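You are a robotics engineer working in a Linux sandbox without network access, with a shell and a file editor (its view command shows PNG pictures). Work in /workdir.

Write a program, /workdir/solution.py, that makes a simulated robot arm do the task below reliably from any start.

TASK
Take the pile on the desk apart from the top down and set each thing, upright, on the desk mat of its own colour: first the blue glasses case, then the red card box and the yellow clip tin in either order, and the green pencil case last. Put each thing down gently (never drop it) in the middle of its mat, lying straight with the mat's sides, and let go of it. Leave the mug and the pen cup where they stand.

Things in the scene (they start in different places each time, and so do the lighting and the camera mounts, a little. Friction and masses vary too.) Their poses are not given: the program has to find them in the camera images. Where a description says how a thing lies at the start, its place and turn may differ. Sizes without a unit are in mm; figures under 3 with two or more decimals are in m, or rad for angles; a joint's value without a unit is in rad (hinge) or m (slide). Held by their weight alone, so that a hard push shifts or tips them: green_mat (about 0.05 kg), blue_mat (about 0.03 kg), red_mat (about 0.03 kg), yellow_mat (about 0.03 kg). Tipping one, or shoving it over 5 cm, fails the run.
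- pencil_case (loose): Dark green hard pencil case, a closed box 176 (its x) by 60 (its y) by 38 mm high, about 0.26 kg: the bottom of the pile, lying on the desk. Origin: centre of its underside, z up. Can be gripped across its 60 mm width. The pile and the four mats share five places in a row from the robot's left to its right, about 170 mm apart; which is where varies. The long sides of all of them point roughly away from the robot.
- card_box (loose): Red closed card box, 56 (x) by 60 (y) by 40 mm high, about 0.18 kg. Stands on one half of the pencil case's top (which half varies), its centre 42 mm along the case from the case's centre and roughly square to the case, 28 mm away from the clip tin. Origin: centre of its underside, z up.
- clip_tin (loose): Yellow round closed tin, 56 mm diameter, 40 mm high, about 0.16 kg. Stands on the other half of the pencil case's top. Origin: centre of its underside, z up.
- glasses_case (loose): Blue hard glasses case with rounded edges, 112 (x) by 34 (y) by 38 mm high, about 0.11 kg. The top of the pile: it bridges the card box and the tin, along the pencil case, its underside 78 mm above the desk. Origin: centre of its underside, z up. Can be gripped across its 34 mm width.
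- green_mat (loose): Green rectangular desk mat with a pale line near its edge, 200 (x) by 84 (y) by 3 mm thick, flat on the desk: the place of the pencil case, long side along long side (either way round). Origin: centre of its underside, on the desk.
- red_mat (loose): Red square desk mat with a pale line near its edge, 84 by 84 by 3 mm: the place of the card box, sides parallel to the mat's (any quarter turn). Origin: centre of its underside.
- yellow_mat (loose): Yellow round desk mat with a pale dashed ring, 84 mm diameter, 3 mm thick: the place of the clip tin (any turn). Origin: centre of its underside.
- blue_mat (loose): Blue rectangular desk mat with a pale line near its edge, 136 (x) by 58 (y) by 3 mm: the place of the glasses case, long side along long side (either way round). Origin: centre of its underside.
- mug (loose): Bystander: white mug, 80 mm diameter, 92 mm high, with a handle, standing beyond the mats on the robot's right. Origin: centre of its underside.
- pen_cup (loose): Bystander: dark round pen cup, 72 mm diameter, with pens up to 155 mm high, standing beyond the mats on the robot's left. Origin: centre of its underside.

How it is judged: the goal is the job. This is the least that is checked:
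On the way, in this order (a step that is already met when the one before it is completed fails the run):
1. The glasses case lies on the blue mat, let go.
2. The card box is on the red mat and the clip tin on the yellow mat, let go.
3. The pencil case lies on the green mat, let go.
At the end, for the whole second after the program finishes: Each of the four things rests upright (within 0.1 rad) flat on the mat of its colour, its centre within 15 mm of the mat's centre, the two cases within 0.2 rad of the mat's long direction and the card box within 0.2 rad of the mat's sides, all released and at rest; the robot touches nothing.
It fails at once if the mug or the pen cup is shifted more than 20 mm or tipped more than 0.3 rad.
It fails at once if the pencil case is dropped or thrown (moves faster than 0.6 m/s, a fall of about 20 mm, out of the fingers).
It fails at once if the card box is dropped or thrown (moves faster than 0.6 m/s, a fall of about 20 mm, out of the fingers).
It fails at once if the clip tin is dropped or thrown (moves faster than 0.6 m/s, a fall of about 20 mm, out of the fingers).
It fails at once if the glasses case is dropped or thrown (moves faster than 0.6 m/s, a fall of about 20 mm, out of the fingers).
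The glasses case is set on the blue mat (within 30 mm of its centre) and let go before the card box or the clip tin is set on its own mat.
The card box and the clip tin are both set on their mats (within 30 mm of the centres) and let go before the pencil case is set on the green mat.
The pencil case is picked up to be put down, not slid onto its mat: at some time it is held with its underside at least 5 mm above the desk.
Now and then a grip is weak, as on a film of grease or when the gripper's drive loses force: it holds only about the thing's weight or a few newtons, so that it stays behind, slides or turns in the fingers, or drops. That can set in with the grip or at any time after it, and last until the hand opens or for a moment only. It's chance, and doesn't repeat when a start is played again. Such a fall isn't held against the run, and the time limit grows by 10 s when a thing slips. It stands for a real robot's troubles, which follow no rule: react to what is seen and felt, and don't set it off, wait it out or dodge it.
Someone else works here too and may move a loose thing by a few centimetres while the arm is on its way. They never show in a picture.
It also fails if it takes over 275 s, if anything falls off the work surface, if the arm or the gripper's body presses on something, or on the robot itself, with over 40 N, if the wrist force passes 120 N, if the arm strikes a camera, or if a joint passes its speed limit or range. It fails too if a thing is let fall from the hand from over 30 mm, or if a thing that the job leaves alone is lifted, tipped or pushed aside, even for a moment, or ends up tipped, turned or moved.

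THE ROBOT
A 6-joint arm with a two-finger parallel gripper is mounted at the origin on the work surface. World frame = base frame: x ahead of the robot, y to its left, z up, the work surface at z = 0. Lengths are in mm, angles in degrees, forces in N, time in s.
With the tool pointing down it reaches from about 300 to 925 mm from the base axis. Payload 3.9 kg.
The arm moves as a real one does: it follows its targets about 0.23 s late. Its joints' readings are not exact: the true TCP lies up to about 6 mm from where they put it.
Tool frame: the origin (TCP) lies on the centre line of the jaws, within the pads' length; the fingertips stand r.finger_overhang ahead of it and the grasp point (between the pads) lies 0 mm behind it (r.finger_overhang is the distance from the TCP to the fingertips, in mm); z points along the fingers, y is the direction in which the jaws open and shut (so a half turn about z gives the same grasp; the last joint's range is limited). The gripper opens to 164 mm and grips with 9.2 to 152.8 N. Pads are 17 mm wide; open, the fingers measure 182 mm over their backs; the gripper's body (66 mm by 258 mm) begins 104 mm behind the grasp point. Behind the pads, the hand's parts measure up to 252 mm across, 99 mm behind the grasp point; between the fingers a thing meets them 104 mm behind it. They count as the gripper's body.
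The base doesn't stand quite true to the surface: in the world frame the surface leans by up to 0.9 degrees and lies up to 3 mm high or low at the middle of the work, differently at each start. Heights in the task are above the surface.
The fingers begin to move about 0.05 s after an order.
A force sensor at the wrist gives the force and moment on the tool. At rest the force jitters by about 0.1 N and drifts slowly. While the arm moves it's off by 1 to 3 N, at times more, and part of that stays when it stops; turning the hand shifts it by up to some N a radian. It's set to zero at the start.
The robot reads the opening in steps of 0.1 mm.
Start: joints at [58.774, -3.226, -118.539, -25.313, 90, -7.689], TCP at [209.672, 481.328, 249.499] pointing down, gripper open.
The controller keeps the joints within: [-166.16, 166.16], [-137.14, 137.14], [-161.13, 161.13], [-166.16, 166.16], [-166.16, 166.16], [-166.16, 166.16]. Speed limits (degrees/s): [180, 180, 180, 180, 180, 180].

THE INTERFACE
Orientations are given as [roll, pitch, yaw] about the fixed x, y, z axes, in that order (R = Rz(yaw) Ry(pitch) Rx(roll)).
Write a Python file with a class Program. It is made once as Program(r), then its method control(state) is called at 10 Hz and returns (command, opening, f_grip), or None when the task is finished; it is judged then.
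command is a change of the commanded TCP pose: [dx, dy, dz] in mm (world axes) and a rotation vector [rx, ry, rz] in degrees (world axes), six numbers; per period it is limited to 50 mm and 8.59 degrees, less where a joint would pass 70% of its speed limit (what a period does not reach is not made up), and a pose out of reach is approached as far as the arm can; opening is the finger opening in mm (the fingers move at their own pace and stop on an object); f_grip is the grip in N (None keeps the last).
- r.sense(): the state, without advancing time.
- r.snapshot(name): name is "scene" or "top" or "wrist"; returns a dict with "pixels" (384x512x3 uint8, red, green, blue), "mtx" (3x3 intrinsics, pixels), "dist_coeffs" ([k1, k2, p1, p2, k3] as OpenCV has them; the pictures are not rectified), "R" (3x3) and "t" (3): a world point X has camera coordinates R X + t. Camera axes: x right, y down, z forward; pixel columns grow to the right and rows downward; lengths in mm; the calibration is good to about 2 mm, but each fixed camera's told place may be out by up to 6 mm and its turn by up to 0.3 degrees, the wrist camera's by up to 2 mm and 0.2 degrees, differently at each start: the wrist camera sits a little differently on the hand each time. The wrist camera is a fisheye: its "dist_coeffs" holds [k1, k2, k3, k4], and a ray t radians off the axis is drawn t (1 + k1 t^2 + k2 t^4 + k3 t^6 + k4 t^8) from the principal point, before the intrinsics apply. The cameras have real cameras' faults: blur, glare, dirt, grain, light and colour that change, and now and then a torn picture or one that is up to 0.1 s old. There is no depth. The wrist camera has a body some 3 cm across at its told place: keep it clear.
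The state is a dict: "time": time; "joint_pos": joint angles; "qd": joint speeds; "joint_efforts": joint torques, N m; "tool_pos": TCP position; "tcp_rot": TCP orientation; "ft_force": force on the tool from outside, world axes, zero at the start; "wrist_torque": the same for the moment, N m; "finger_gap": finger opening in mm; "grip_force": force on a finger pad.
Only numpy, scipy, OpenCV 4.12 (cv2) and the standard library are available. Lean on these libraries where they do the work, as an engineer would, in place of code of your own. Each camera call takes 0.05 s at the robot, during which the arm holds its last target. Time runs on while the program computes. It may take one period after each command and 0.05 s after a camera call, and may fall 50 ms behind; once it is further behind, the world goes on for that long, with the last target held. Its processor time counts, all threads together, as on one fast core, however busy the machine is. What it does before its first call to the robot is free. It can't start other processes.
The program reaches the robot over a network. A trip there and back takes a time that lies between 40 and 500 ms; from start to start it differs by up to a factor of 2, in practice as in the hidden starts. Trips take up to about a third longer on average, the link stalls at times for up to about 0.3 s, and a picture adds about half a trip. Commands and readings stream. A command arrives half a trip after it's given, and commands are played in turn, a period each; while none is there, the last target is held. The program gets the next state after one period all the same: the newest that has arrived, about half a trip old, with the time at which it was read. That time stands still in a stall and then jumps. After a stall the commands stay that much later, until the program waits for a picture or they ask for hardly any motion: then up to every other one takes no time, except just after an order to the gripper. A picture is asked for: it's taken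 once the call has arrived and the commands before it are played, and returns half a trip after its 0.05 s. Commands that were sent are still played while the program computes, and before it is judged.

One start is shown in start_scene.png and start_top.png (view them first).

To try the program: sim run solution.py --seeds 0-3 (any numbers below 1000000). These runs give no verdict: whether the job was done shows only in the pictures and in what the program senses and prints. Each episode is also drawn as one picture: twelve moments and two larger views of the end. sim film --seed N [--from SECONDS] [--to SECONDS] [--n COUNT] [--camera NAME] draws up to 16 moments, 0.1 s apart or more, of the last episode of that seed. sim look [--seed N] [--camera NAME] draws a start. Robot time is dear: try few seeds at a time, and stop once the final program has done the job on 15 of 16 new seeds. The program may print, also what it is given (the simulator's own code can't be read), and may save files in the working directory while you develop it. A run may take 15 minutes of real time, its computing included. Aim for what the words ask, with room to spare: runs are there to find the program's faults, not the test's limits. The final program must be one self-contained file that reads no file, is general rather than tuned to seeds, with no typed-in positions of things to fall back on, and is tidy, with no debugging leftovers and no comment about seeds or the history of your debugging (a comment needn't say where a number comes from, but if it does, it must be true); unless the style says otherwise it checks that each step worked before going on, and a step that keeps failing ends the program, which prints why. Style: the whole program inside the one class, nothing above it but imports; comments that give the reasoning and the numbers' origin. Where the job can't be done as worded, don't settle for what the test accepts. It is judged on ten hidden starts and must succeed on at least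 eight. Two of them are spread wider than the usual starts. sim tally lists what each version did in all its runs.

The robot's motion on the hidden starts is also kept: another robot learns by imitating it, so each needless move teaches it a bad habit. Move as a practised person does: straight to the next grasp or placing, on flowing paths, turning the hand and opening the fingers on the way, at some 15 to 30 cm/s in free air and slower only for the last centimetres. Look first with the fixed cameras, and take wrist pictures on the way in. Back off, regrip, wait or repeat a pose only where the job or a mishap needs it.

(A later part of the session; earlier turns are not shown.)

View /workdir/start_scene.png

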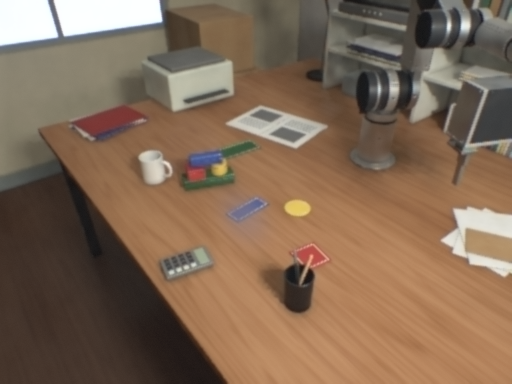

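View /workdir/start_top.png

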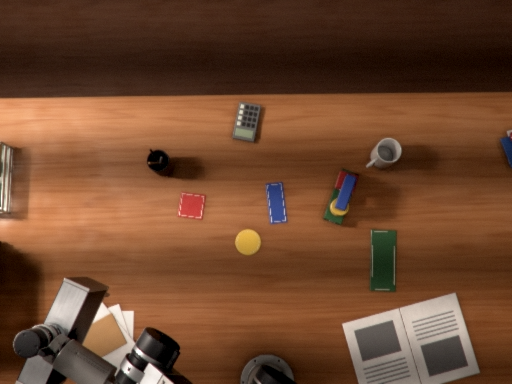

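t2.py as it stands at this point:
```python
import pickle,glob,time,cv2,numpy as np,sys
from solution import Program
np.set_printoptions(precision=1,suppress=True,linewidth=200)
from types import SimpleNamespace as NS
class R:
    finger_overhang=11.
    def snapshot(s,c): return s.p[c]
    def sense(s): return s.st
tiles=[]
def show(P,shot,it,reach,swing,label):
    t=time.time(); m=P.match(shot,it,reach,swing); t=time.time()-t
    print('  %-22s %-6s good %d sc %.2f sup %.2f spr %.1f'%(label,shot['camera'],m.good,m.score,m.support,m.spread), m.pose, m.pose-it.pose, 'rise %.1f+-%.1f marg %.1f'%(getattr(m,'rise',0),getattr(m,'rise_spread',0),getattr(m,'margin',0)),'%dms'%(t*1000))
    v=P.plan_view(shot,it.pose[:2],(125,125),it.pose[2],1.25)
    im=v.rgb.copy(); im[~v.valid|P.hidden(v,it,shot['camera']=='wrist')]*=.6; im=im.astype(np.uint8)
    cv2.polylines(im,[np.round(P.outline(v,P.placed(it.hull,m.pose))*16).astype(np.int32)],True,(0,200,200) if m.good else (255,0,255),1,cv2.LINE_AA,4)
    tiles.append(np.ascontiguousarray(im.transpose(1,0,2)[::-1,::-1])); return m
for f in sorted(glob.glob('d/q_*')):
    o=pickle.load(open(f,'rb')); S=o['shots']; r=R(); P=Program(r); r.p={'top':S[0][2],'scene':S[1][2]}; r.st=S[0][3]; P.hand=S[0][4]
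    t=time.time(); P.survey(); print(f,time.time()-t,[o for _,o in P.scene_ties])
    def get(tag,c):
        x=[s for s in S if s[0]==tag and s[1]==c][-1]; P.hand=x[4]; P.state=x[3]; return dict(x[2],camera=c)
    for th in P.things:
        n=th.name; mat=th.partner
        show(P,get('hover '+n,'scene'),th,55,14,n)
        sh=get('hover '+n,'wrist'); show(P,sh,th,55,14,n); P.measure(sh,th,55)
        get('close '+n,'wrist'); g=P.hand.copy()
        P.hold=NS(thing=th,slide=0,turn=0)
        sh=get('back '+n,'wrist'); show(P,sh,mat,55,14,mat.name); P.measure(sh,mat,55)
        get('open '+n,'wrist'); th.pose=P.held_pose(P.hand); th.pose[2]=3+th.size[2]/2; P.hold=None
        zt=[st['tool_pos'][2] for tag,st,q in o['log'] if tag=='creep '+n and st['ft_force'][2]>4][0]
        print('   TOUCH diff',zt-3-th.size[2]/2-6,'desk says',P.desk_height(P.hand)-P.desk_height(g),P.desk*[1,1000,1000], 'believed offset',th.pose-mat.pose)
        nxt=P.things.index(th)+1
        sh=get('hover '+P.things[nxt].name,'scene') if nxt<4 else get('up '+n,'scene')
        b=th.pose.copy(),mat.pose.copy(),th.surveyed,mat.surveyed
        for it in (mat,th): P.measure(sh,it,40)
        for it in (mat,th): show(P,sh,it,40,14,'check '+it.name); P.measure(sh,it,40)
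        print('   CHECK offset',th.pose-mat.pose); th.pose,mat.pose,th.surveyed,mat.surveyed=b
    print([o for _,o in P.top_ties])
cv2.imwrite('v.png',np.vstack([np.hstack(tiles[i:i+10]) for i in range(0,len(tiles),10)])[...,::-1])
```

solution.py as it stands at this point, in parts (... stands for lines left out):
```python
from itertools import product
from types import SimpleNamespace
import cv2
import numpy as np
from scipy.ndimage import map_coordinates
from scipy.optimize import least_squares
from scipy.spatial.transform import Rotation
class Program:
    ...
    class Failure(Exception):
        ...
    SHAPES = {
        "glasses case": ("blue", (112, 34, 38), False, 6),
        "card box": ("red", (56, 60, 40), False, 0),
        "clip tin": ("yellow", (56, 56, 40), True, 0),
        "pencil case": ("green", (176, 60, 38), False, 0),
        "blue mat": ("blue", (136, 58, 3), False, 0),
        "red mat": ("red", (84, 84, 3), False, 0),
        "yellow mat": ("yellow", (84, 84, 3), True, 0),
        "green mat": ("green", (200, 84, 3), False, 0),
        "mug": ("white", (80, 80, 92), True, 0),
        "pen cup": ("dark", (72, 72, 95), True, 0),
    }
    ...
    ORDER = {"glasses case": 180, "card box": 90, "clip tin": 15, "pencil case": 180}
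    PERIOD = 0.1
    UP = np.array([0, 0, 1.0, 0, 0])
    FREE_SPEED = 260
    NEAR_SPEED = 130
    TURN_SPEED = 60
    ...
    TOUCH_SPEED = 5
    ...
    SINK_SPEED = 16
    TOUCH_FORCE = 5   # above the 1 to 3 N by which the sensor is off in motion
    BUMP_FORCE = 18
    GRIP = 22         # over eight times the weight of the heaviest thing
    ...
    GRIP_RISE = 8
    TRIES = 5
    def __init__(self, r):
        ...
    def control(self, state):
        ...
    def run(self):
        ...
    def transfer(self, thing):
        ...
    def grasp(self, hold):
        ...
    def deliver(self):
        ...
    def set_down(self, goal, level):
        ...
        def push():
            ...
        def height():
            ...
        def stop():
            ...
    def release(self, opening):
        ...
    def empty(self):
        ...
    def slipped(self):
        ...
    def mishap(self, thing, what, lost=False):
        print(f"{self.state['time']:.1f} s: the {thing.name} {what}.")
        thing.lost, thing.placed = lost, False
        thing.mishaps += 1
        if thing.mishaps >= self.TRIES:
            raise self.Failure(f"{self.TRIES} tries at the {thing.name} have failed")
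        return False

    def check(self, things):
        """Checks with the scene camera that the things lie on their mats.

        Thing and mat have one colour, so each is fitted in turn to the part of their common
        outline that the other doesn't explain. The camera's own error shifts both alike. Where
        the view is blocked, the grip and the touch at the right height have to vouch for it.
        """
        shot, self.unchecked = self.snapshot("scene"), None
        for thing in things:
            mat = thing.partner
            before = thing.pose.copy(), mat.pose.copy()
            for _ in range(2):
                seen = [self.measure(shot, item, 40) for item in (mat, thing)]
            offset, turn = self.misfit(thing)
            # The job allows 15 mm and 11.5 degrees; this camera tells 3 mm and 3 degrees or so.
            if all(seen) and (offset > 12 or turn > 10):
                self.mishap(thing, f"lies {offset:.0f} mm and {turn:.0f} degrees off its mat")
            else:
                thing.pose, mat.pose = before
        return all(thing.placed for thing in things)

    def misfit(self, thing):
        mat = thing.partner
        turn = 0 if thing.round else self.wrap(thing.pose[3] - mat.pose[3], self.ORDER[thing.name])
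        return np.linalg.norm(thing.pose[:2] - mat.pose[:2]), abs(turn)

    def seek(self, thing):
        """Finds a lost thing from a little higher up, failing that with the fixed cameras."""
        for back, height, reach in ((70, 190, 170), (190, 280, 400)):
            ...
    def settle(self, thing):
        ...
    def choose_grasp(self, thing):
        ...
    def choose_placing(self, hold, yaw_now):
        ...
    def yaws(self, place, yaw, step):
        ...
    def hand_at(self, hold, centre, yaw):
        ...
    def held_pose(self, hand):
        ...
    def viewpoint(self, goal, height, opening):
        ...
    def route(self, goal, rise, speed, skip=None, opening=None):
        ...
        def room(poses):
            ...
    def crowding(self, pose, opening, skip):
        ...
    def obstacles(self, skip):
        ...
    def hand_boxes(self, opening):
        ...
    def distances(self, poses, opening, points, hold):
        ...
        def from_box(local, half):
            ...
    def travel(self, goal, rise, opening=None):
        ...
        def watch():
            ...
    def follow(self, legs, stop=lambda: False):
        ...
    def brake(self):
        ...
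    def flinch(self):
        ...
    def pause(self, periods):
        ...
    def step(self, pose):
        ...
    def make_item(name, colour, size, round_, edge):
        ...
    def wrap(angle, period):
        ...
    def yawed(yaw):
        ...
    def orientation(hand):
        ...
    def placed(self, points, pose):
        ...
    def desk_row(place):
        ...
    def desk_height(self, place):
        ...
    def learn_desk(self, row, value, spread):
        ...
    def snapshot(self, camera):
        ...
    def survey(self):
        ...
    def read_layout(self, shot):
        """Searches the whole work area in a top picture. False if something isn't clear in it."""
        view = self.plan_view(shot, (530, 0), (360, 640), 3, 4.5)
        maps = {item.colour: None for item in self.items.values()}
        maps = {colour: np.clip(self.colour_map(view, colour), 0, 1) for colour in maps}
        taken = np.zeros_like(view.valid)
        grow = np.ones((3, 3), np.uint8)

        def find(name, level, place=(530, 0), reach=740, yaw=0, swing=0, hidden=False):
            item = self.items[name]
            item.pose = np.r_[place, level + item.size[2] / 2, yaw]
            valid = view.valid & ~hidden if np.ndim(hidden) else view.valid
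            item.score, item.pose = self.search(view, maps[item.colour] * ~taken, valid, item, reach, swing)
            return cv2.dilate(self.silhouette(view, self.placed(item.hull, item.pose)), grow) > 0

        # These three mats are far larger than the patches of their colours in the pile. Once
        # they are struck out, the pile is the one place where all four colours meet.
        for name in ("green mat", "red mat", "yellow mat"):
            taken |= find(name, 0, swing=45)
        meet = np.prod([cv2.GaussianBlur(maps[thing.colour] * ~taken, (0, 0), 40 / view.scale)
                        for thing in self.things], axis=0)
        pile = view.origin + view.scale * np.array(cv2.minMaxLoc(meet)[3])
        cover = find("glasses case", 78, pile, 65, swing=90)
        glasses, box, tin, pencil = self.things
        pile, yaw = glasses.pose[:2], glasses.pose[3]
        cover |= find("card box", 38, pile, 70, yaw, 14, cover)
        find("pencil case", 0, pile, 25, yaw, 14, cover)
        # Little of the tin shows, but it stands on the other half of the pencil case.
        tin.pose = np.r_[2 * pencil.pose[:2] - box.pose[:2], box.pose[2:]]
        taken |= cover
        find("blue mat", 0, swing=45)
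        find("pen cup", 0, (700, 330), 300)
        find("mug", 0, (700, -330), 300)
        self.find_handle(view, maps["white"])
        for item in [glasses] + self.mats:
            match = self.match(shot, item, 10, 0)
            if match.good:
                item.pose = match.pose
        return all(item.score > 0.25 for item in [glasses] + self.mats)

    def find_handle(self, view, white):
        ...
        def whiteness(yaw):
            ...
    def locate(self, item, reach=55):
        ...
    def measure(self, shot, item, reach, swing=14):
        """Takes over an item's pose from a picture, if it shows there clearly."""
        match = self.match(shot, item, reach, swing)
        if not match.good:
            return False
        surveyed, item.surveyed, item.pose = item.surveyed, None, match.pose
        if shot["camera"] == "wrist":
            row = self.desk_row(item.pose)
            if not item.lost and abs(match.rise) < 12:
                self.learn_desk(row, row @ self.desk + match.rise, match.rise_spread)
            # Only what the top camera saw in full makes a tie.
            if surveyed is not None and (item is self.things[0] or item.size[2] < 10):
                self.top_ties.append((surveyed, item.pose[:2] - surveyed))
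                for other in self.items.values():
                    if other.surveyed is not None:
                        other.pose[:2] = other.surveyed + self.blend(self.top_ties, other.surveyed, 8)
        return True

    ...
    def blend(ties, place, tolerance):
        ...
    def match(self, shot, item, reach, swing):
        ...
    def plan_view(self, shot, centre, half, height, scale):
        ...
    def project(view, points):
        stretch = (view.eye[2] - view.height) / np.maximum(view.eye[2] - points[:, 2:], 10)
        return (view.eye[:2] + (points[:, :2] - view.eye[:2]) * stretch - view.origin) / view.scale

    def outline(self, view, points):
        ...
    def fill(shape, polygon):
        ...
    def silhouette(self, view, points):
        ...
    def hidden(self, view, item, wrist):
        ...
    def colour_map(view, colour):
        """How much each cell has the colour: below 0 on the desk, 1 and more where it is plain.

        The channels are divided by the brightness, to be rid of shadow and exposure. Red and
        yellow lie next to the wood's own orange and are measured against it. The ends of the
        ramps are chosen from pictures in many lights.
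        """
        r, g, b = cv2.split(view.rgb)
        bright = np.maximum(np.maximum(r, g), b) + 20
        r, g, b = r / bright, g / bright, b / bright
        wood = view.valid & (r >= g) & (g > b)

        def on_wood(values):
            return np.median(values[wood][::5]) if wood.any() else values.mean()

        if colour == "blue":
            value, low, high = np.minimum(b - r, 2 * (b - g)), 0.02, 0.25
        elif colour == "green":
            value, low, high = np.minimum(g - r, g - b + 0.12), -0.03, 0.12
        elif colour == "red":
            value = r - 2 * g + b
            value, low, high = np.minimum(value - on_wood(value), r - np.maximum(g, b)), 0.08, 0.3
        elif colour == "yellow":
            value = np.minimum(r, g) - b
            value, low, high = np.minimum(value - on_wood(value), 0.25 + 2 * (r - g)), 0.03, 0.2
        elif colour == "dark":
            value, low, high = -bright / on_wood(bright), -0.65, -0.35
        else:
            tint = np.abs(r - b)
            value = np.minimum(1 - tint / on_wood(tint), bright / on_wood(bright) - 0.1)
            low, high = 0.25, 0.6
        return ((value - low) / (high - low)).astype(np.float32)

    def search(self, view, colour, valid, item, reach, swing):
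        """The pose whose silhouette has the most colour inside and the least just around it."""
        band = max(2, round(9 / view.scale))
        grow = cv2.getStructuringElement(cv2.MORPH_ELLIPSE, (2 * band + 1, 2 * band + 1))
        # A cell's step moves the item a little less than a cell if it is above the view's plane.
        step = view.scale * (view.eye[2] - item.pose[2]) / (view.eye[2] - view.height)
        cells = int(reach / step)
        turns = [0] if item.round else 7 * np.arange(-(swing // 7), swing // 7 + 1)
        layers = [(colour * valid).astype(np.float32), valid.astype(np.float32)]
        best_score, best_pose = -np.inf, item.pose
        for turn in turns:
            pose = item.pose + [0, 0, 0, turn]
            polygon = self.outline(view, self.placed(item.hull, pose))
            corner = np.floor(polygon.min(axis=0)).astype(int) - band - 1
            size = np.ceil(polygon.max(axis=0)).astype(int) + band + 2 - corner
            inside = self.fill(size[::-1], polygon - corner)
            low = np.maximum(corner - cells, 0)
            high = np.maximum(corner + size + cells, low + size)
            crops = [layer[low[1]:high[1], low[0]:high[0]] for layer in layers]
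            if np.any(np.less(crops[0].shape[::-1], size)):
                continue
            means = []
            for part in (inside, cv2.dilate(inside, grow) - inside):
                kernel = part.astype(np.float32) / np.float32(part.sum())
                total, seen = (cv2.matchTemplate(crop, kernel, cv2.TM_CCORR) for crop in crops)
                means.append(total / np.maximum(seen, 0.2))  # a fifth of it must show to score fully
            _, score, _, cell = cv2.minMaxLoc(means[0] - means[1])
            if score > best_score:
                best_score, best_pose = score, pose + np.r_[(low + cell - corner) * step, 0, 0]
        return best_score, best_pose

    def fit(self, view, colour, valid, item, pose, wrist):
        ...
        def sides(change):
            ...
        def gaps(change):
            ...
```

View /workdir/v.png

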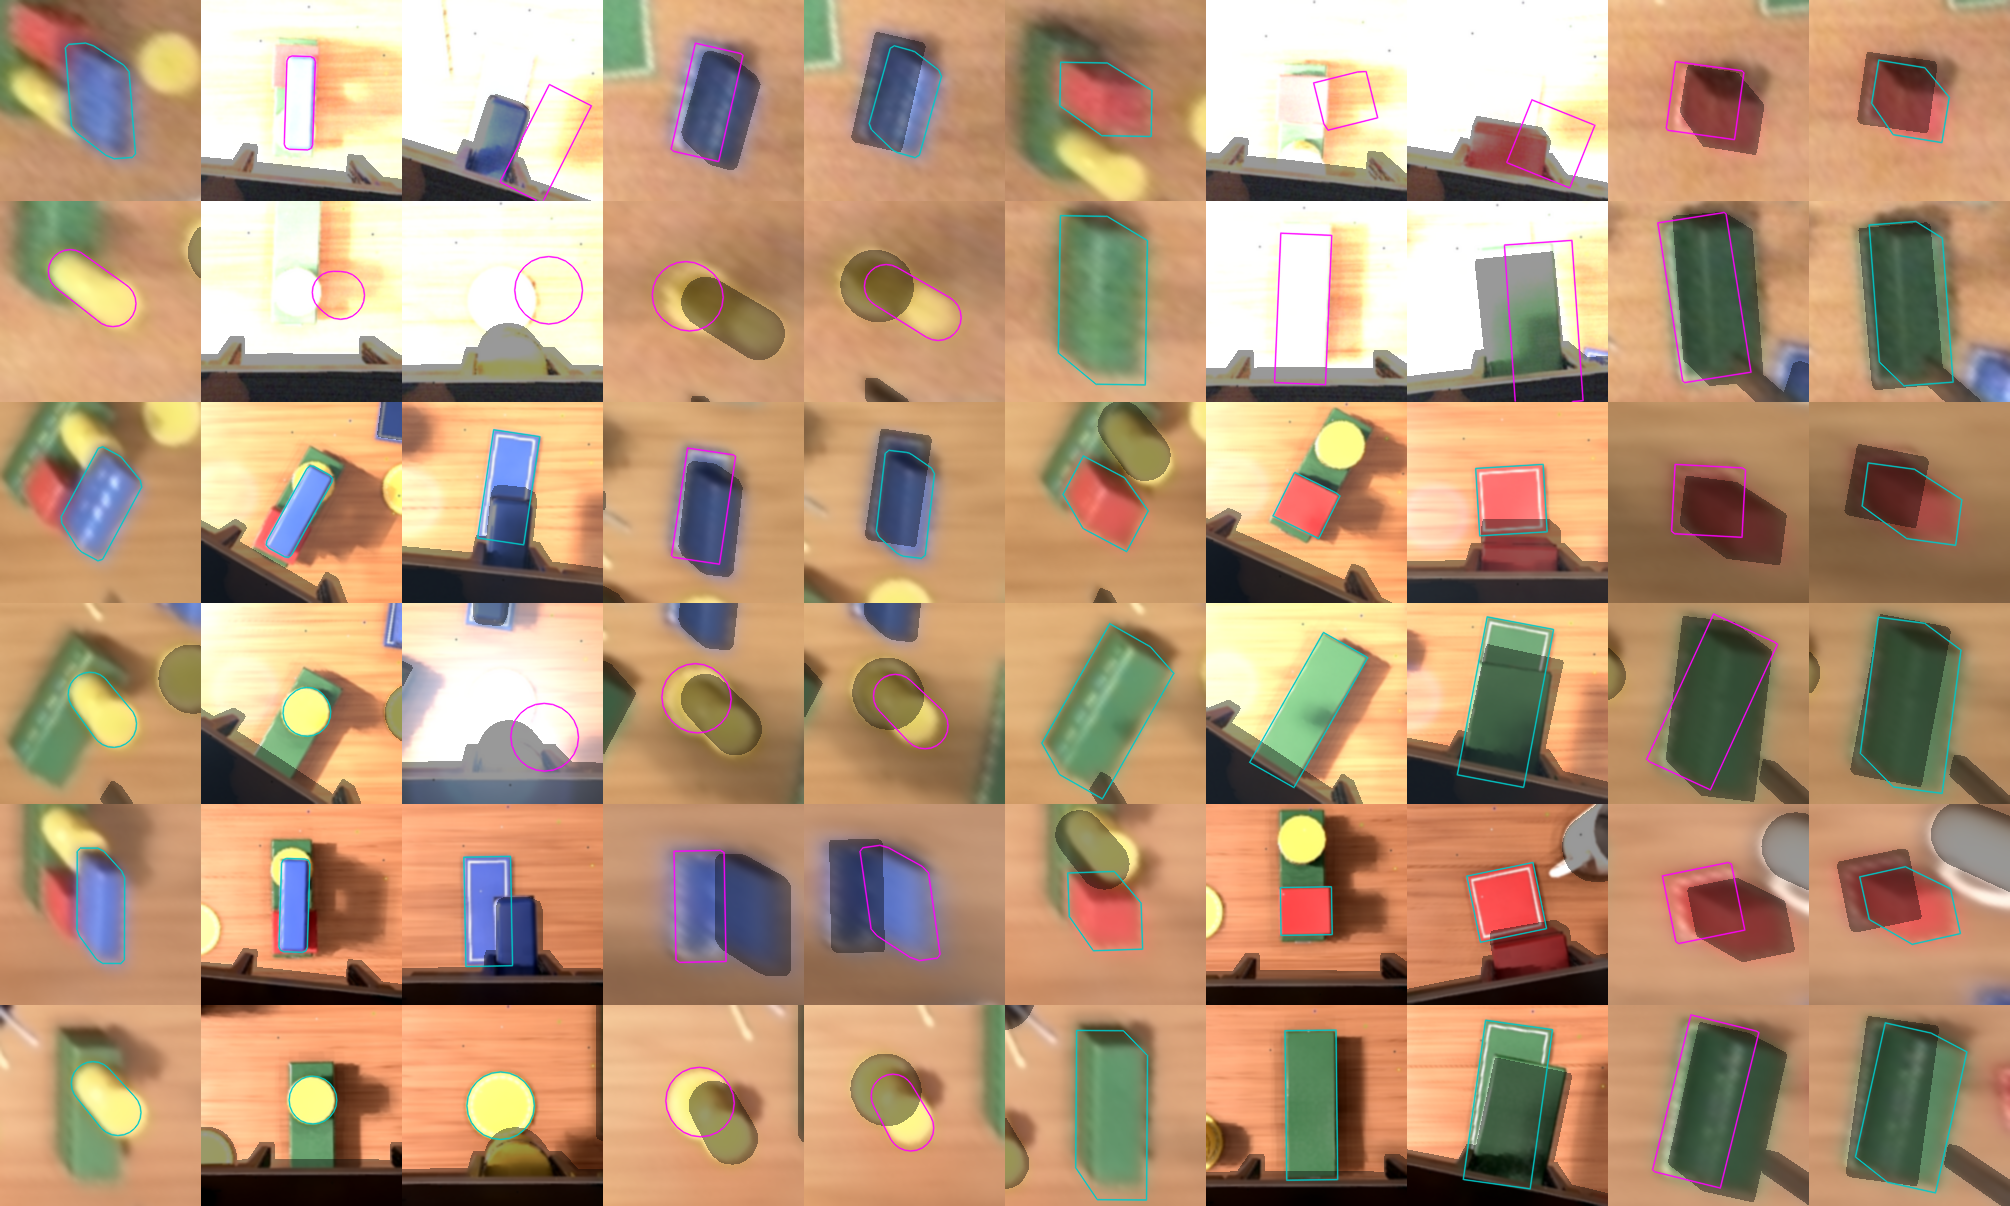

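```bash
cd /workdir; cat > ed.py <<'E'
import re
def method(s,name,new):
    m=re.search(r'(    @staticmethod\n)?    def %s\(.*?(?=\n    (@staticmethod|def |# -----)|\Z)'%name,s,re.S)
    assert m,name
    return s[:m.start()]+(new.strip('\n')+'\n' if new else '')+s[m.end()+(0 if new else 1):]
def rep(s,a,b):
    assert s.count(a)==1,(s.count(a),a)
    return s.replace(a,b)
E
python3 - <<'E'
from ed import *
s=open('solution.py').read()
s=method(s,'match','''
    def match(self, shot, item, reach, swing=14):
        """Looks for an item within `reach` and `swing` of its known pose: coarsely, then finely."""
        score, pose = self.sight(shot, item, reach, swing)
        match = self.fit(shot, [item], [pose])
        match.pose = match.poses[0]
        match.good = score > 0.25 and match.support > 0.6 and match.spread < 5
        return match

    def sight(self, shot, item, reach, swing):
        half = reach + item.size.max() / 2 + 35
        view = self.plan_view(shot, item.pose, (half, half), 2 if shot["camera"] == "wrist" else 1)
        valid = view.valid & ~self.hidden(view, [item])
        return self.search(view, np.clip(self.colour_map(view, item.colour), 0, 1), valid, item,
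                           reach, swing)
''')
s=method(s,'plan_view','''
    def plan_view(self, shot, centre, half, pixels):
        """The picture as it falls on the level plane through `centre`, in cells `pixels` wide.

        This undoes the lens, so a solid's outline is the convex hull of its projected corners.
        The cells are drawn out along a slanting line of sight, as the pixels are.
        """
        camera, rotation = shot["camera"], shot["R"]
        if camera == "wrist":
            shift = np.array([0, 0, -self.desk_height(centre)])
        else:
            shift = np.r_[self.blend(self.top_ties, centre, 8), 0]
            if camera == "scene":
                shift[:2] += self.blend(self.scene_ties, centre, 25)
        eye = shift - rotation.T @ shot["t"]
        ray = eye - centre[:3]
        distance = np.linalg.norm(ray)
        scale = pixels * distance / shot["mtx"][0, 0]
        cell = scale * (np.eye(2) + np.outer(ray[:2], ray[:2]) / (ray[2] * (distance + ray[2])))
        count = (2 * np.array(half) / scale).astype(int)
        origin = centre[:2] - cell @ count / 2
        to_camera = np.c_[rotation[:, :2] @ cell, rotation @ (np.r_[origin, centre[2]] - eye)]
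        lens = cv2.fisheye if camera == "wrist" else cv2
        u, v = lens.initUndistortRectifyMap(
            shot["mtx"], np.asarray(shot["dist_coeffs"], float), np.eye(3), np.linalg.inv(to_camera),
            count.tolist(), cv2.CV_32FC1)
        # In wrist pictures the hand's body covers all below about row 215, and the sides are dark.
        side, bottom = (30, 213) if camera == "wrist" else (1, 382)
        valid = (u > side) & (u < 511 - side) & (v > 1) & (v < bottom)
        rgb = cv2.remap(shot["pixels"], u, v, cv2.INTER_LINEAR).astype(np.float32)
        return SimpleNamespace(camera=camera, rgb=cv2.GaussianBlur(rgb, (0, 0), 0.7), valid=valid, eye=eye,
                               origin=origin, height=centre[2], scale=scale, cell=cell,
                               per_mm=np.linalg.inv(cell))
''')
s=rep(s,'''(points[:, :2] - view.eye[:2]) * stretch - view.origin) / view.scale''','''(points[:, :2] - view.eye[:2]) * stretch - view.origin) @ view.per_mm''')
s=method(s,'hidden','''
    def hidden(self, view, items):
        """The cells that say nothing about the items: what is in front of them or has their colour."""
        held, item = self.hold and self.hold.thing, items[0]
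        hand = self.hand - self.desk_height(self.hand) * self.UP
        signs = np.array(list(product((-1, 1), repeat=3)))
        solids = [self.orientation(hand).apply(centre + signs * half) + hand[:3] for centre, half
                  in self.hand_boxes(self.state["finger_gap"])[:2 if view.camera == "wrist" else 3]]
        if held:
            solids.append(self.placed(held.hull, self.held_pose(self.hand)))
        for other in self.items.values():
            if any(other is one for one in [held, *items]) or other.lost:
                continue
            higher = other.pose[2] - item.pose[2]
            nearer = (np.linalg.norm(other.pose[:2] - view.eye[:2])
                      < np.linalg.norm(item.pose[:2] - view.eye[:2]))
            if other is item.partner or higher > 10 or (higher > -10 and nearer and other.size[2] > 10):
                solids.append(self.placed(other.hull, other.pose))
        mask = np.max([self.silhouette(view, solid) for solid in solids], axis=0)
        return cv2.dilate(mask, np.ones((3, 3), np.uint8)) > 0
''')
s=rep(s,'''        r, g, b = cv2.split(view.rgb)
        bright = np.maximum(np.maximum(r, g), b) + 20
''','''        r, g, b = cv2.split(view.rgb)
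        # Glare lays a white veil over all; it is taken off, judged by the weakest channel.
        floor = np.percentile(np.minimum(r, b)[view.valid][::5], 10) if view.valid.any() else 0
        bright = np.maximum(np.maximum(np.maximum(r, g), b) - np.clip(1.6 * (floor - 110), 0, 190), 30) + 20
''')
s=rep(s,'''        step = view.scale * (view.eye[2] - item.pose[2]) / (view.eye[2] - view.height)
        cells = int(reach / step)
''','''        step = view.cell * (view.eye[2] - item.pose[2]) / (view.eye[2] - view.height)
        cells = int(reach / view.scale)
''')
s=rep(s,"np.r_[(low + cell - corner) * step, 0, 0]","np.r_[step @ (low + cell - corner), 0, 0]")
s=method(s,'fit','''
    def fit(self, shot, items, poses):
        """Fits the common outline of items of one colour to that colour's edges.

        Each has as unknowns x, y, height, yaw and a margin by which blur widens its outline. The
        result has the poses, the share of the visible outline that lies on an edge (`support`)
        and the uncertainty of the positions (`spread`).
        """
        wrist = shot["camera"] == "wrist"
        half = max(item.size.max() for item in items) / 2 + np.ptp(poses, axis=0)[:2].max() + 40
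        view = self.plan_view(shot, poses[0], (half, half), 1 if wrist else 0.75)
        valid = (view.valid & ~self.hidden(view, items)).astype(np.uint8)
        colour = np.clip(self.colour_map(view, items[0].colour), -0.7, 1.7)
        # Closing fills the pale line inside a mat's edge.
        colour = cv2.morphologyEx(colour, cv2.MORPH_CLOSE, np.ones((5, 5), np.uint8))
        noise = 0.6 if wrist else 0.8  # cells
        priors = np.ravel([(30, 30, 4 if wrist else 0.1, 0.1 if item.round else 15, 1.5 * noise)
                           for item in items])
        change = np.zeros(len(priors))

        def outlines(change):
            """Per item: corners, side lengths, outward normals and margin."""
            for item, pose, part in zip(items, poses, change.reshape(-1, 5)):
                polygon = self.outline(view, self.placed(item.hull, pose + part[:4]))
                runs = np.roll(polygon, -1, axis=0) - polygon
                lengths = np.linalg.norm(runs, axis=1) + 1e-9
                yield polygon, lengths, runs[:, ::-1] * [1, -1] / lengths[:, None], part[4]

        def gaps(change, points):
            return np.min([(points @ normals.T - np.sum(polygon * normals, axis=1)).max(axis=1) - margin
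                           for polygon, _, normals, margin in outlines(change)], axis=0) / noise

        for span in (4, 2.5):
            spots, outward = [], []
            for polygon, lengths, normals, margin in outlines(change):
                ends = np.r_[0, np.cumsum(lengths)]
                along = np.arange(0.5, ends[-1], 1.5)
                outward.append(normals[np.searchsorted(ends, along, "right") - 1])
                spots.append(margin * outward[-1] + np.transpose(
                    [np.interp(along, ends, np.r_[axis, axis[0]]) for axis in polygon.T]))
            spots, outward = np.vstack(spots), np.vstack(outward)
            across = np.arange(-span - 1.5, span + 1.6, 0.5)
            probes = (spots[:, None] + across[:, None] * outward[:, None]).transpose(2, 0, 1)[::-1]
            shown = map_coordinates(valid, probes[:, :, 3:-3], order=0).all(axis=1)
            shown &= gaps(change, spots) > -0.5
            profile = map_coordinates(colour, probes, order=1)
            fall = profile[:, :-6] - profile[:, 6:]  # over three cells, from inside to outside
            rows, peak = np.arange(len(fall)), fall.argmax(axis=1)
            found = shown & (fall[rows, peak] > 0.25) & (profile[rows, peak] > 0.2)
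            if found.sum() < 12:
                return SimpleNamespace(poses=poses, support=0, spread=np.inf)
            weights = np.maximum(fall - 0.6 * fall[rows, peak][:, None], 0)[found]
            edges = spots[found] + outward[found] * (weights @ across[3:-3] / weights.sum(axis=1))[:, None]
            # Neighbouring edge points share their errors, so each counts a quarter. The arcsinh
            # keeps stray ones from pulling.
            result = least_squares(lambda x: np.r_[np.arcsinh(gaps(x, edges)) / 2, x / priors], change,
                                   xtol=1e-2, ftol=1e-2, max_nfev=8)
            change = result.x
        variances = np.diag(np.linalg.inv(result.jac.T @ result.jac)).reshape(-1, 5)
        return SimpleNamespace(poses=poses + change.reshape(-1, 5)[:, :4] * [1, 1, 0, 1],
                               support=np.sum(np.abs(gaps(change, edges)) < 2) / shown.sum(),
                               spread=np.sqrt(variances[:, :2].sum()))
''')
s=rep(s,'''        if shot["camera"] == "wrist":
            row = self.desk_row(item.pose)
            if not item.lost and abs(match.rise) < 12:
                self.learn_desk(row, row @ self.desk + match.rise, match.rise_spread)
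            # Only what the top camera saw in full makes a tie.
            if surveyed is not None and (item is self.things[0] or item.size[2] < 10):
                self.top_ties.append((surveyed, item.pose[:2] - surveyed))
                for other in self.items.values():
                    if other.surveyed is not None:
                        other.pose[:2] = other.surveyed + self.blend(self.top_ties, other.surveyed, 8)
''','''        # Only what the top camera saw in full makes a tie: the mats and the top of the pile.
        in_full = item is self.things[0] or item.size[2] < 10
        if shot["camera"] == "wrist" and surveyed is not None and in_full:
            self.top_ties.append((surveyed, item.pose[:2] - surveyed))
            for other in self.items.values():
                if other.surveyed is not None:
                    other.pose[:2] = other.surveyed + self.blend(self.top_ties, other.surveyed, 8)
''')
s=rep(s,"self.plan_view(shot, (530, 0), (360, 640), 3, 4.5)","self.plan_view(shot, np.array([530, 0, 3]), (360, 640), 1.35)")
s=rep(s,"view.origin + view.scale * np.array(cv2.minMaxLoc(meet)[3])","view.origin + view.cell @ cv2.minMaxLoc(meet)[3]")
s=rep(s,'''            match = self.match(shot, item, 10, 0)
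            if match.good:
                item.pose = match.pose
''','''            match = self.fit(shot, [item], [item.pose])
            if match.support > 0.5:
                item.pose = match.poses[0]
''')
s=method(s,'check','''
    def check(self, things):
        """Checks with the scene camera that the things lie on their mats.

        Where its view is blocked, the grip and the touch at the right height have to vouch.
        """
        shot, self.unchecked = self.snapshot("scene"), None
        for thing in things:
            pair = [thing, thing.partner]
            believed = [item.pose for item in pair]
            match = self.fit(shot, pair, believed)
            if match.support < 0.75:  # not as believed, so each is looked for in turn
                for item in pair[::-1] * 2:
                    item.pose = self.sight(shot, item, 40, 14)[1]
                other = self.fit(shot, pair, [item.pose for item in pair])
                match = max(match, other, key=lambda match: match.support)
            thing.pose, thing.partner.pose = match.poses
            offset, turn = self.misfit(thing)
            if match.support > 0.75 and (offset > 10 + match.spread or turn > 11):
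                self.mishap(thing, f"lies {offset:.0f} mm and {turn:.0f} degrees off its mat")
            else:
                thing.pose, thing.partner.pose = believed
        return all(thing.placed for thing in things)
''')
open('solution.py','w').write(s)
s=open('t2.py').read()
s=s[:s.index('def show')]+'''def tile(P,shot,its,poses,good):
    v=P.plan_view(shot,its[0].pose,(125,125),1)
    im=v.rgb.copy(); im[~v.valid|P.hidden(v,its)]*=.6; k=200/im.shape[0]; im=cv2.resize(im.astype(np.uint8),(200,200),interpolation=cv2.INTER_CUBIC)
    for it,p in zip(its,poses): cv2.polylines(im,[np.round(((P.outline(v,P.placed(it.hull,p))+.5)*k-.5)*16).astype(np.int32)],True,(0,200,200) if good else (255,0,255),1,cv2.LINE_AA,4)
    tiles.append(np.ascontiguousarray(im.transpose(1,0,2)[::-1,::-1]))
def show(P,shot,it,reach,swing,label):
    t=time.time(); m=P.match(shot,it,reach,swing); t=time.time()-t
    print('  %-14s %-6s good %d sc %.2f sup %.2f spr %.1f'%(label,shot['camera'],m.good,P.sight(shot,it,reach,swing)[0],m.support,m.spread), m.pose, m.pose-it.pose,'%dms'%(t*1000))
    tile(P,shot,[it],[m.pose],m.good); return m
'''+s[s.index('for f in sorted'):]
s=s[:s.index("        b=th.pose")]+'''        t=time.time(); m=P.fit(sh,[th,mat],[th.pose,mat.pose]); tile(P,sh,[th,mat],m.poses,m.support>.75)
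        print('   CHECK sup %.2f spr %.1f'%(m.support,m.spread),m.poses[0]-m.poses[1],'%.2f'%(time.time()-t))
    print([o for _,o in P.top_ties])
cv2.imwrite('v.png',np.vstack([np.hstack(tiles[i:i+10]) for i in range(0,len(tiles),10)])[...,::-1])
'''
s=s.replace("        sh=get('hover '+n,'wrist')","        show(P,get('hover '+n,'scene'),mat,55,14,mat.name)\n        sh=get('hover '+n,'wrist')")
open('t2.py','w').write(s)
E
OMP_NUM_THREADS=1 python3 t2.py
```

View /workdir/v.png

```text
d/q_14234.pkl 1.5188097953796387 [array([15.8,  6.9]), array([17. ,  8.8]), array([11.9, 19.9]), array([21.5,  4.7]), array([16.7,  8.6])]
  glasses case   scene  good 1 sc 0.71 sup 1.00 spr 1.9 [ 488.4 -194.2   97.     0.2] [0.6 0.6 0.  2.4] 116ms
  blue mat       scene  good 1 sc 0.59 sup 0.84 spr 1.4 [527.   39.2   1.5 -12. ] [-0.2  0.7  0.   0.7] 127ms
  glasses case   wrist  good 0 sc 0.11 sup 0.58 spr 0.7 [ 485.3 -191.3   97.    -1.8] [-2.5  3.5  0.   0.3] 96ms
  blue mat       wrist  good 0 sc 0.00 sup 0.00 spr inf [474.1 -14.5   1.5 -26.7] [-53.1 -52.9   0.  -14. ] 97ms
   TOUCH diff 1.8755861252861052 desk says 0.0 [0. 0. 0.] believed offset [-3.2  1.6 20.5 -5.3]
   CHECK sup 0.86 spr 3.5 [ 7.4  1.9 20.5 -4.6] 0.07
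  card box       scene  good 1 sc 0.79 sup 1.00 spr 1.7 [ 531.5 -192.2   58.    -0.1] [ 3.  -0.2  0.  -0.1] 86ms
  red mat        scene  good 1 sc 0.65 sup 0.81 spr 1.3 [445.3 245.    1.5  -6.4] [ 0.9 -1.4  0.   1.8] 111ms
  card box       wrist  good 0 sc 0.05 sup 0.09 spr 30.0 [ 526.1 -223.    58.     7. ] [ -2.3 -31.    0.    7. ] 28ms
  red mat        wrist  good 0 sc 0.00 sup 0.00 spr inf [391.  193.2   1.5 -22.1] [-53.4 -53.2   0.  -14. ] 88ms
   TOUCH diff 3.73985099257078 desk says 0.0 [0. 0. 0.] believed offset [ 3.5 -2.2 21.5 -1.9]
   CHECK sup 0.84 spr 3.3 [12.5  9.5 21.5 -4.8] 0.08
  clip tin       scene  good 1 sc 0.51 sup 0.88 spr 2.1 [ 446.5 -186.    58.     0. ] [12.6 14.5  0.   0. ] 23ms
  yellow mat     scene  good 1 sc 0.35 sup 0.73 spr 3.3 [ 450.4 -417.9    1.5   -0. ] [11.1 17.2  0.   0. ] 25ms
  clip tin       wrist  good 0 sc 0.27 sup 0.22 spr 1.9 [ 442.1 -231.    58.    -0. ] [  8.3 -30.4   0.   -0. ] 23ms
  yellow mat     wrist  good 0 sc 0.34 sup 0.20 spr 1.4 [ 450.5 -489.3    1.5   -0. ] [ 11.3 -54.2   0.   -0. ] 33ms
   TOUCH diff -1.390186586588154 desk says 0.0 [0. 0. 0.] believed offset [ 0.7 -1.3 21.5  0. ]
   CHECK sup 0.61 spr 7.9 [  7.  -24.5  21.5   0. ] 0.10
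  pencil case    scene  good 1 sc 0.72 sup 0.98 spr 1.5 [ 487.  -189.3   19.    -1.5] [5.8 7.  0.  5.5] 142ms
  green mat      scene  good 1 sc 0.74 sup 0.86 spr 0.9 [655.6 151.4   1.5   7.5] [0.3 1.1 0.  1.9] 155ms
  pencil case    wrist  good 0 sc 0.08 sup 0.28 spr 30.0 [ 440.7 -187.5   19.    -2. ] [-40.5   8.8   0.    5. ] 202ms
  green mat      wrist  good 0 sc 0.13 sup 0.28 spr 3.6 [628.4 110.3   1.5   3.9] [-26.9 -40.1   0.   -1.7] 189ms
   TOUCH diff 3.6785529825894123 desk says 0.0 [0. 0. 0.] believed offset [ 0.8 -2.2 20.5  0.3]
   CHECK sup 0.83 spr 3.5 [13.3  4.6 20.5 -2.6] 0.12
[]
d/q_2090.pkl 1.0666179656982422 [array([ 8. , -4.2]), array([ 4.9, -8.6]), array([ -2.2, -21.1]), array([ -1.3, -21.7]), array([ -1. , -13.8])]
  glasses case   scene  good 1 sc 0.74 sup 0.94 spr 1.2 [476.  272.2  97.  -28.6] [-0.8 -2.1  0.   0.6] 163ms
  blue mat       scene  good 1 sc 0.58 sup 0.82 spr 1.2 [640.4 108.9   1.5  -9.8] [-1.  -0.9  0.  -1.2] 146ms
  glasses case   wrist  good 1 sc 0.82 sup 1.00 spr 0.5 [466.9 277.   97.  -29. ] [-9.9  2.7  0.   0.3] 136ms
  blue mat       wrist  good 1 sc 0.83 sup 0.99 spr 0.6 [650.5 104.7   1.5  -8.5] [19.  -7.8  0.   0.1] 139ms
   TOUCH diff -0.5018817408132392 desk says 0.0 [0. 0. 0.] believed offset [-6.4  3.4 20.5  2.5]
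   CHECK sup 0.86 spr 3.1 [-3.1  7.8 20.5  2. ] 0.08
  card box       scene  good 1 sc 0.83 sup 1.00 spr 1.1 [430.2 296.9  58.  -27. ] [-0.1 -3.3  0.  -6. ] 109ms
  red mat        scene  good 1 sc 0.64 sup 0.83 spr 2.1 [ 441.5 -302.2    1.5   -8.2] [ 1.2  1.6  0.  -8.1] 114ms
  card box       wrist  good 1 sc 0.83 sup 1.00 spr 0.7 [429.4 298.3  58.  -26.4] [-1.  -2.   0.  -5.4] 71ms
  red mat        wrist  good 1 sc 0.83 sup 1.00 spr 0.6 [ 444.  -308.9    1.5    3.2] [ 3.7 -5.1  0.   3.2] 135ms
   TOUCH diff -5.531616446955869 desk says 0.0 [0. 0. 0.] believed offset [ 3.9  0.7 21.5 -3.2]
   CHECK sup 0.84 spr 5.3 [ 2.2  7.4 21.5 -7. ] 0.08
  clip tin       scene  good 1 sc 0.61 sup 0.89 spr 1.3 [499.6 257.4  58.  -21. ] [-9.5  0.7  0.  -0. ] 32ms
  yellow mat     scene  good 1 sc 0.49 sup 0.83 spr 1.7 [493.   98.3   1.5  -0. ] [ 3.   2.4  0.  -0. ] 38ms
  clip tin       wrist  good 1 sc 0.69 sup 0.99 spr 0.7 [500.6 256.4  58.  -21. ] [-8.5 -0.4  0.  -0. ] 27ms
  yellow mat     wrist  good 0 sc 0.00 sup 0.00 spr inf [446.   77.    1.5  -0. ] [-44.  -18.9   0.    0. ] 27ms
   TOUCH diff -1.4483800325764271 desk says 0.0 [0. 0. 0.] believed offset [ 5.9  0.1 21.5  0. ]
   CHECK sup 0.61 spr 4.4 [ 3.9 -0.1 21.5  0. ] 0.08
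  pencil case    scene  good 1 sc 0.80 sup 0.99 spr 0.9 [463.7 278.1  19.  -30.1] [-6.1 -0.4  0.  -2.1] 166ms
  green mat      scene  good 1 sc 0.65 sup 0.83 spr 1.5 [419.7 -85.5   1.5 -12.1] [-0.1  0.1  0.  -1. ] 161ms
  pencil case    wrist  good 1 sc 0.92 sup 1.00 spr 0.6 [464.7 278.   19.  -29.6] [-5.1 -0.5  0.  -1.6] 161ms
  green mat      wrist  good 1 sc 0.64 sup 0.97 spr 0.8 [421.3 -82.8   1.5 -10.5] [1.5 2.7 0.  0.6] 170ms
   TOUCH diff -3.7433636642226453 desk says 0.0 [0. 0. 0.] believed offset [10.6 -1.2 20.5 -1.5]
   CHECK sup 0.84 spr 4.1 [11.5  4.  20.5  0.6] 0.08
[array([-9.9,  2.7]), array([ 9.1, -5.1]), array([-6.1, -2.5]), array([-5.7,  1.7])]
d/q_21558.pkl 1.020263671875 [array([-3.4, -6.8]), array([ -7.7, -15. ]), array([ -3.8, -13.1]), array([ -9.1, -11.8]), array([-2.2, -7.5])]
  glasses case   scene  good 1 sc 0.72 sup 0.86 spr 1.5 [468.9 204.7  97.   -2.1] [-0.6 -0.4  0.  -0.6] 107ms
  blue mat       scene  good 1 sc 0.44 sup 0.73 spr 3.5 [ 432.3 -440.     1.5   -0.7] [ 0.6 -0.3  0.  -1.2] 130ms
  glasses case   wrist  good 1 sc 0.83 sup 0.94 spr 0.5 [469.3 214.4  97.   -1.7] [-0.1  9.4  0.  -0.3] 95ms
  blue mat       wrist  good 1 sc 0.88 sup 0.99 spr 0.5 [ 422.9 -412.7    1.5    1. ] [-8.7 17.7  0.   0.5] 138ms
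   TOUCH diff -2.5665827175182194 desk says 0.0 [0. 0. 0.] believed offset [  9.  -27.7  20.5  -1. ]
   CHECK sup 0.65 spr 4.3 [ 13.6 -34.5  20.5   2.9] 0.09
  card box       scene  good 1 sc 0.80 sup 1.00 spr 1.5 [431.6 212.1  58.    0.4] [-5.3 -1.1  0.   0.4] 127ms
  red mat        scene  good 1 sc 0.68 sup 0.79 spr 1.9 [ 622.1 -242.1    1.5   16.1] [1.5 1.2 0.  4.1] 116ms
  card box       wrist  good 1 sc 0.87 sup 0.98 spr 0.6 [430.8 211.6  58.    0.9] [-6.1 -1.5  0.   0.9] 38ms
  red mat        wrist  good 1 sc 0.86 sup 1.00 spr 0.5 [ 622.4 -243.3    1.5   11.6] [ 1.8 -0.   0.  -0.3] 129ms
   TOUCH diff 2.1099465190022784 desk says 0.0 [0. 0. 0.] believed offset [-2.4 -8.9 21.5 -1.6]
   CHECK sup 0.82 spr 4.5 [ 5.   1.6 21.5 -6.3] 0.09
  clip tin       scene  good 1 sc 0.55 sup 0.85 spr 1.4 [517.2 221.1  58.   -0. ] [19.3 -0.9  0.  -0. ] 40ms
  yellow mat     scene  good 0 sc 0.43 sup 0.56 spr 2.2 [424.2 371.3   1.5  -0. ] [ 1.2  1.3  0.  -0. ] 42ms
  clip tin       wrist  good 1 sc 0.80 sup 0.91 spr 0.6 [515.4 214.1  58.    0. ] [17.4 -7.8  0.   0. ] 33ms
  yellow mat     wrist  good 1 sc 0.79 sup 1.00 spr 0.5 [422.6 372.    1.5  -0. ] [-0.4  2.1  0.  -0. ] 54ms
   TOUCH diff -0.15708504305306548 desk says 0.0 [0. 0. 0.] believed offset [  1.3 -11.7  21.5   0. ]
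   CHECK sup 0.85 spr 3.0 [  1.7 -10.   21.5   0. ] 0.07
  pencil case    scene  good 1 sc 0.74 sup 0.87 spr 1.5 [467.9 212.8  19.   -0.3] [ 0.4 -5.   0.  -0.3] 147ms
  green mat      scene  good 1 sc 0.70 sup 0.89 spr 1.1 [617.6 -55.7   1.5  -9.9] [ 0.4 -0.6  0.  -1.3] 160ms
  pencil case    wrist  good 1 sc 0.94 sup 0.98 spr 0.6 [473.6 214.3  19.    0.6] [ 6.1 -3.5  0.   0.6] 149ms
  green mat      wrist  good 1 sc 0.81 sup 0.99 spr 0.7 [618.9 -55.    1.5  -8. ] [1.7 0.1 0.  0.6] 172ms
   TOUCH diff 2.0712783837481012 desk says 0.0 [0. 0. 0.] believed offset [-2.9 -9.  20.5 -4. ]
   CHECK sup 0.92 spr 2.7 [ 8.4 -6.1 20.5 -3.8] 0.11
[array([-0.1,  9.4]), array([-8.9, 27.1]), array([1.7, 9.4]), array([-0.4, 11.5]), array([2.7, 9.7])]
```

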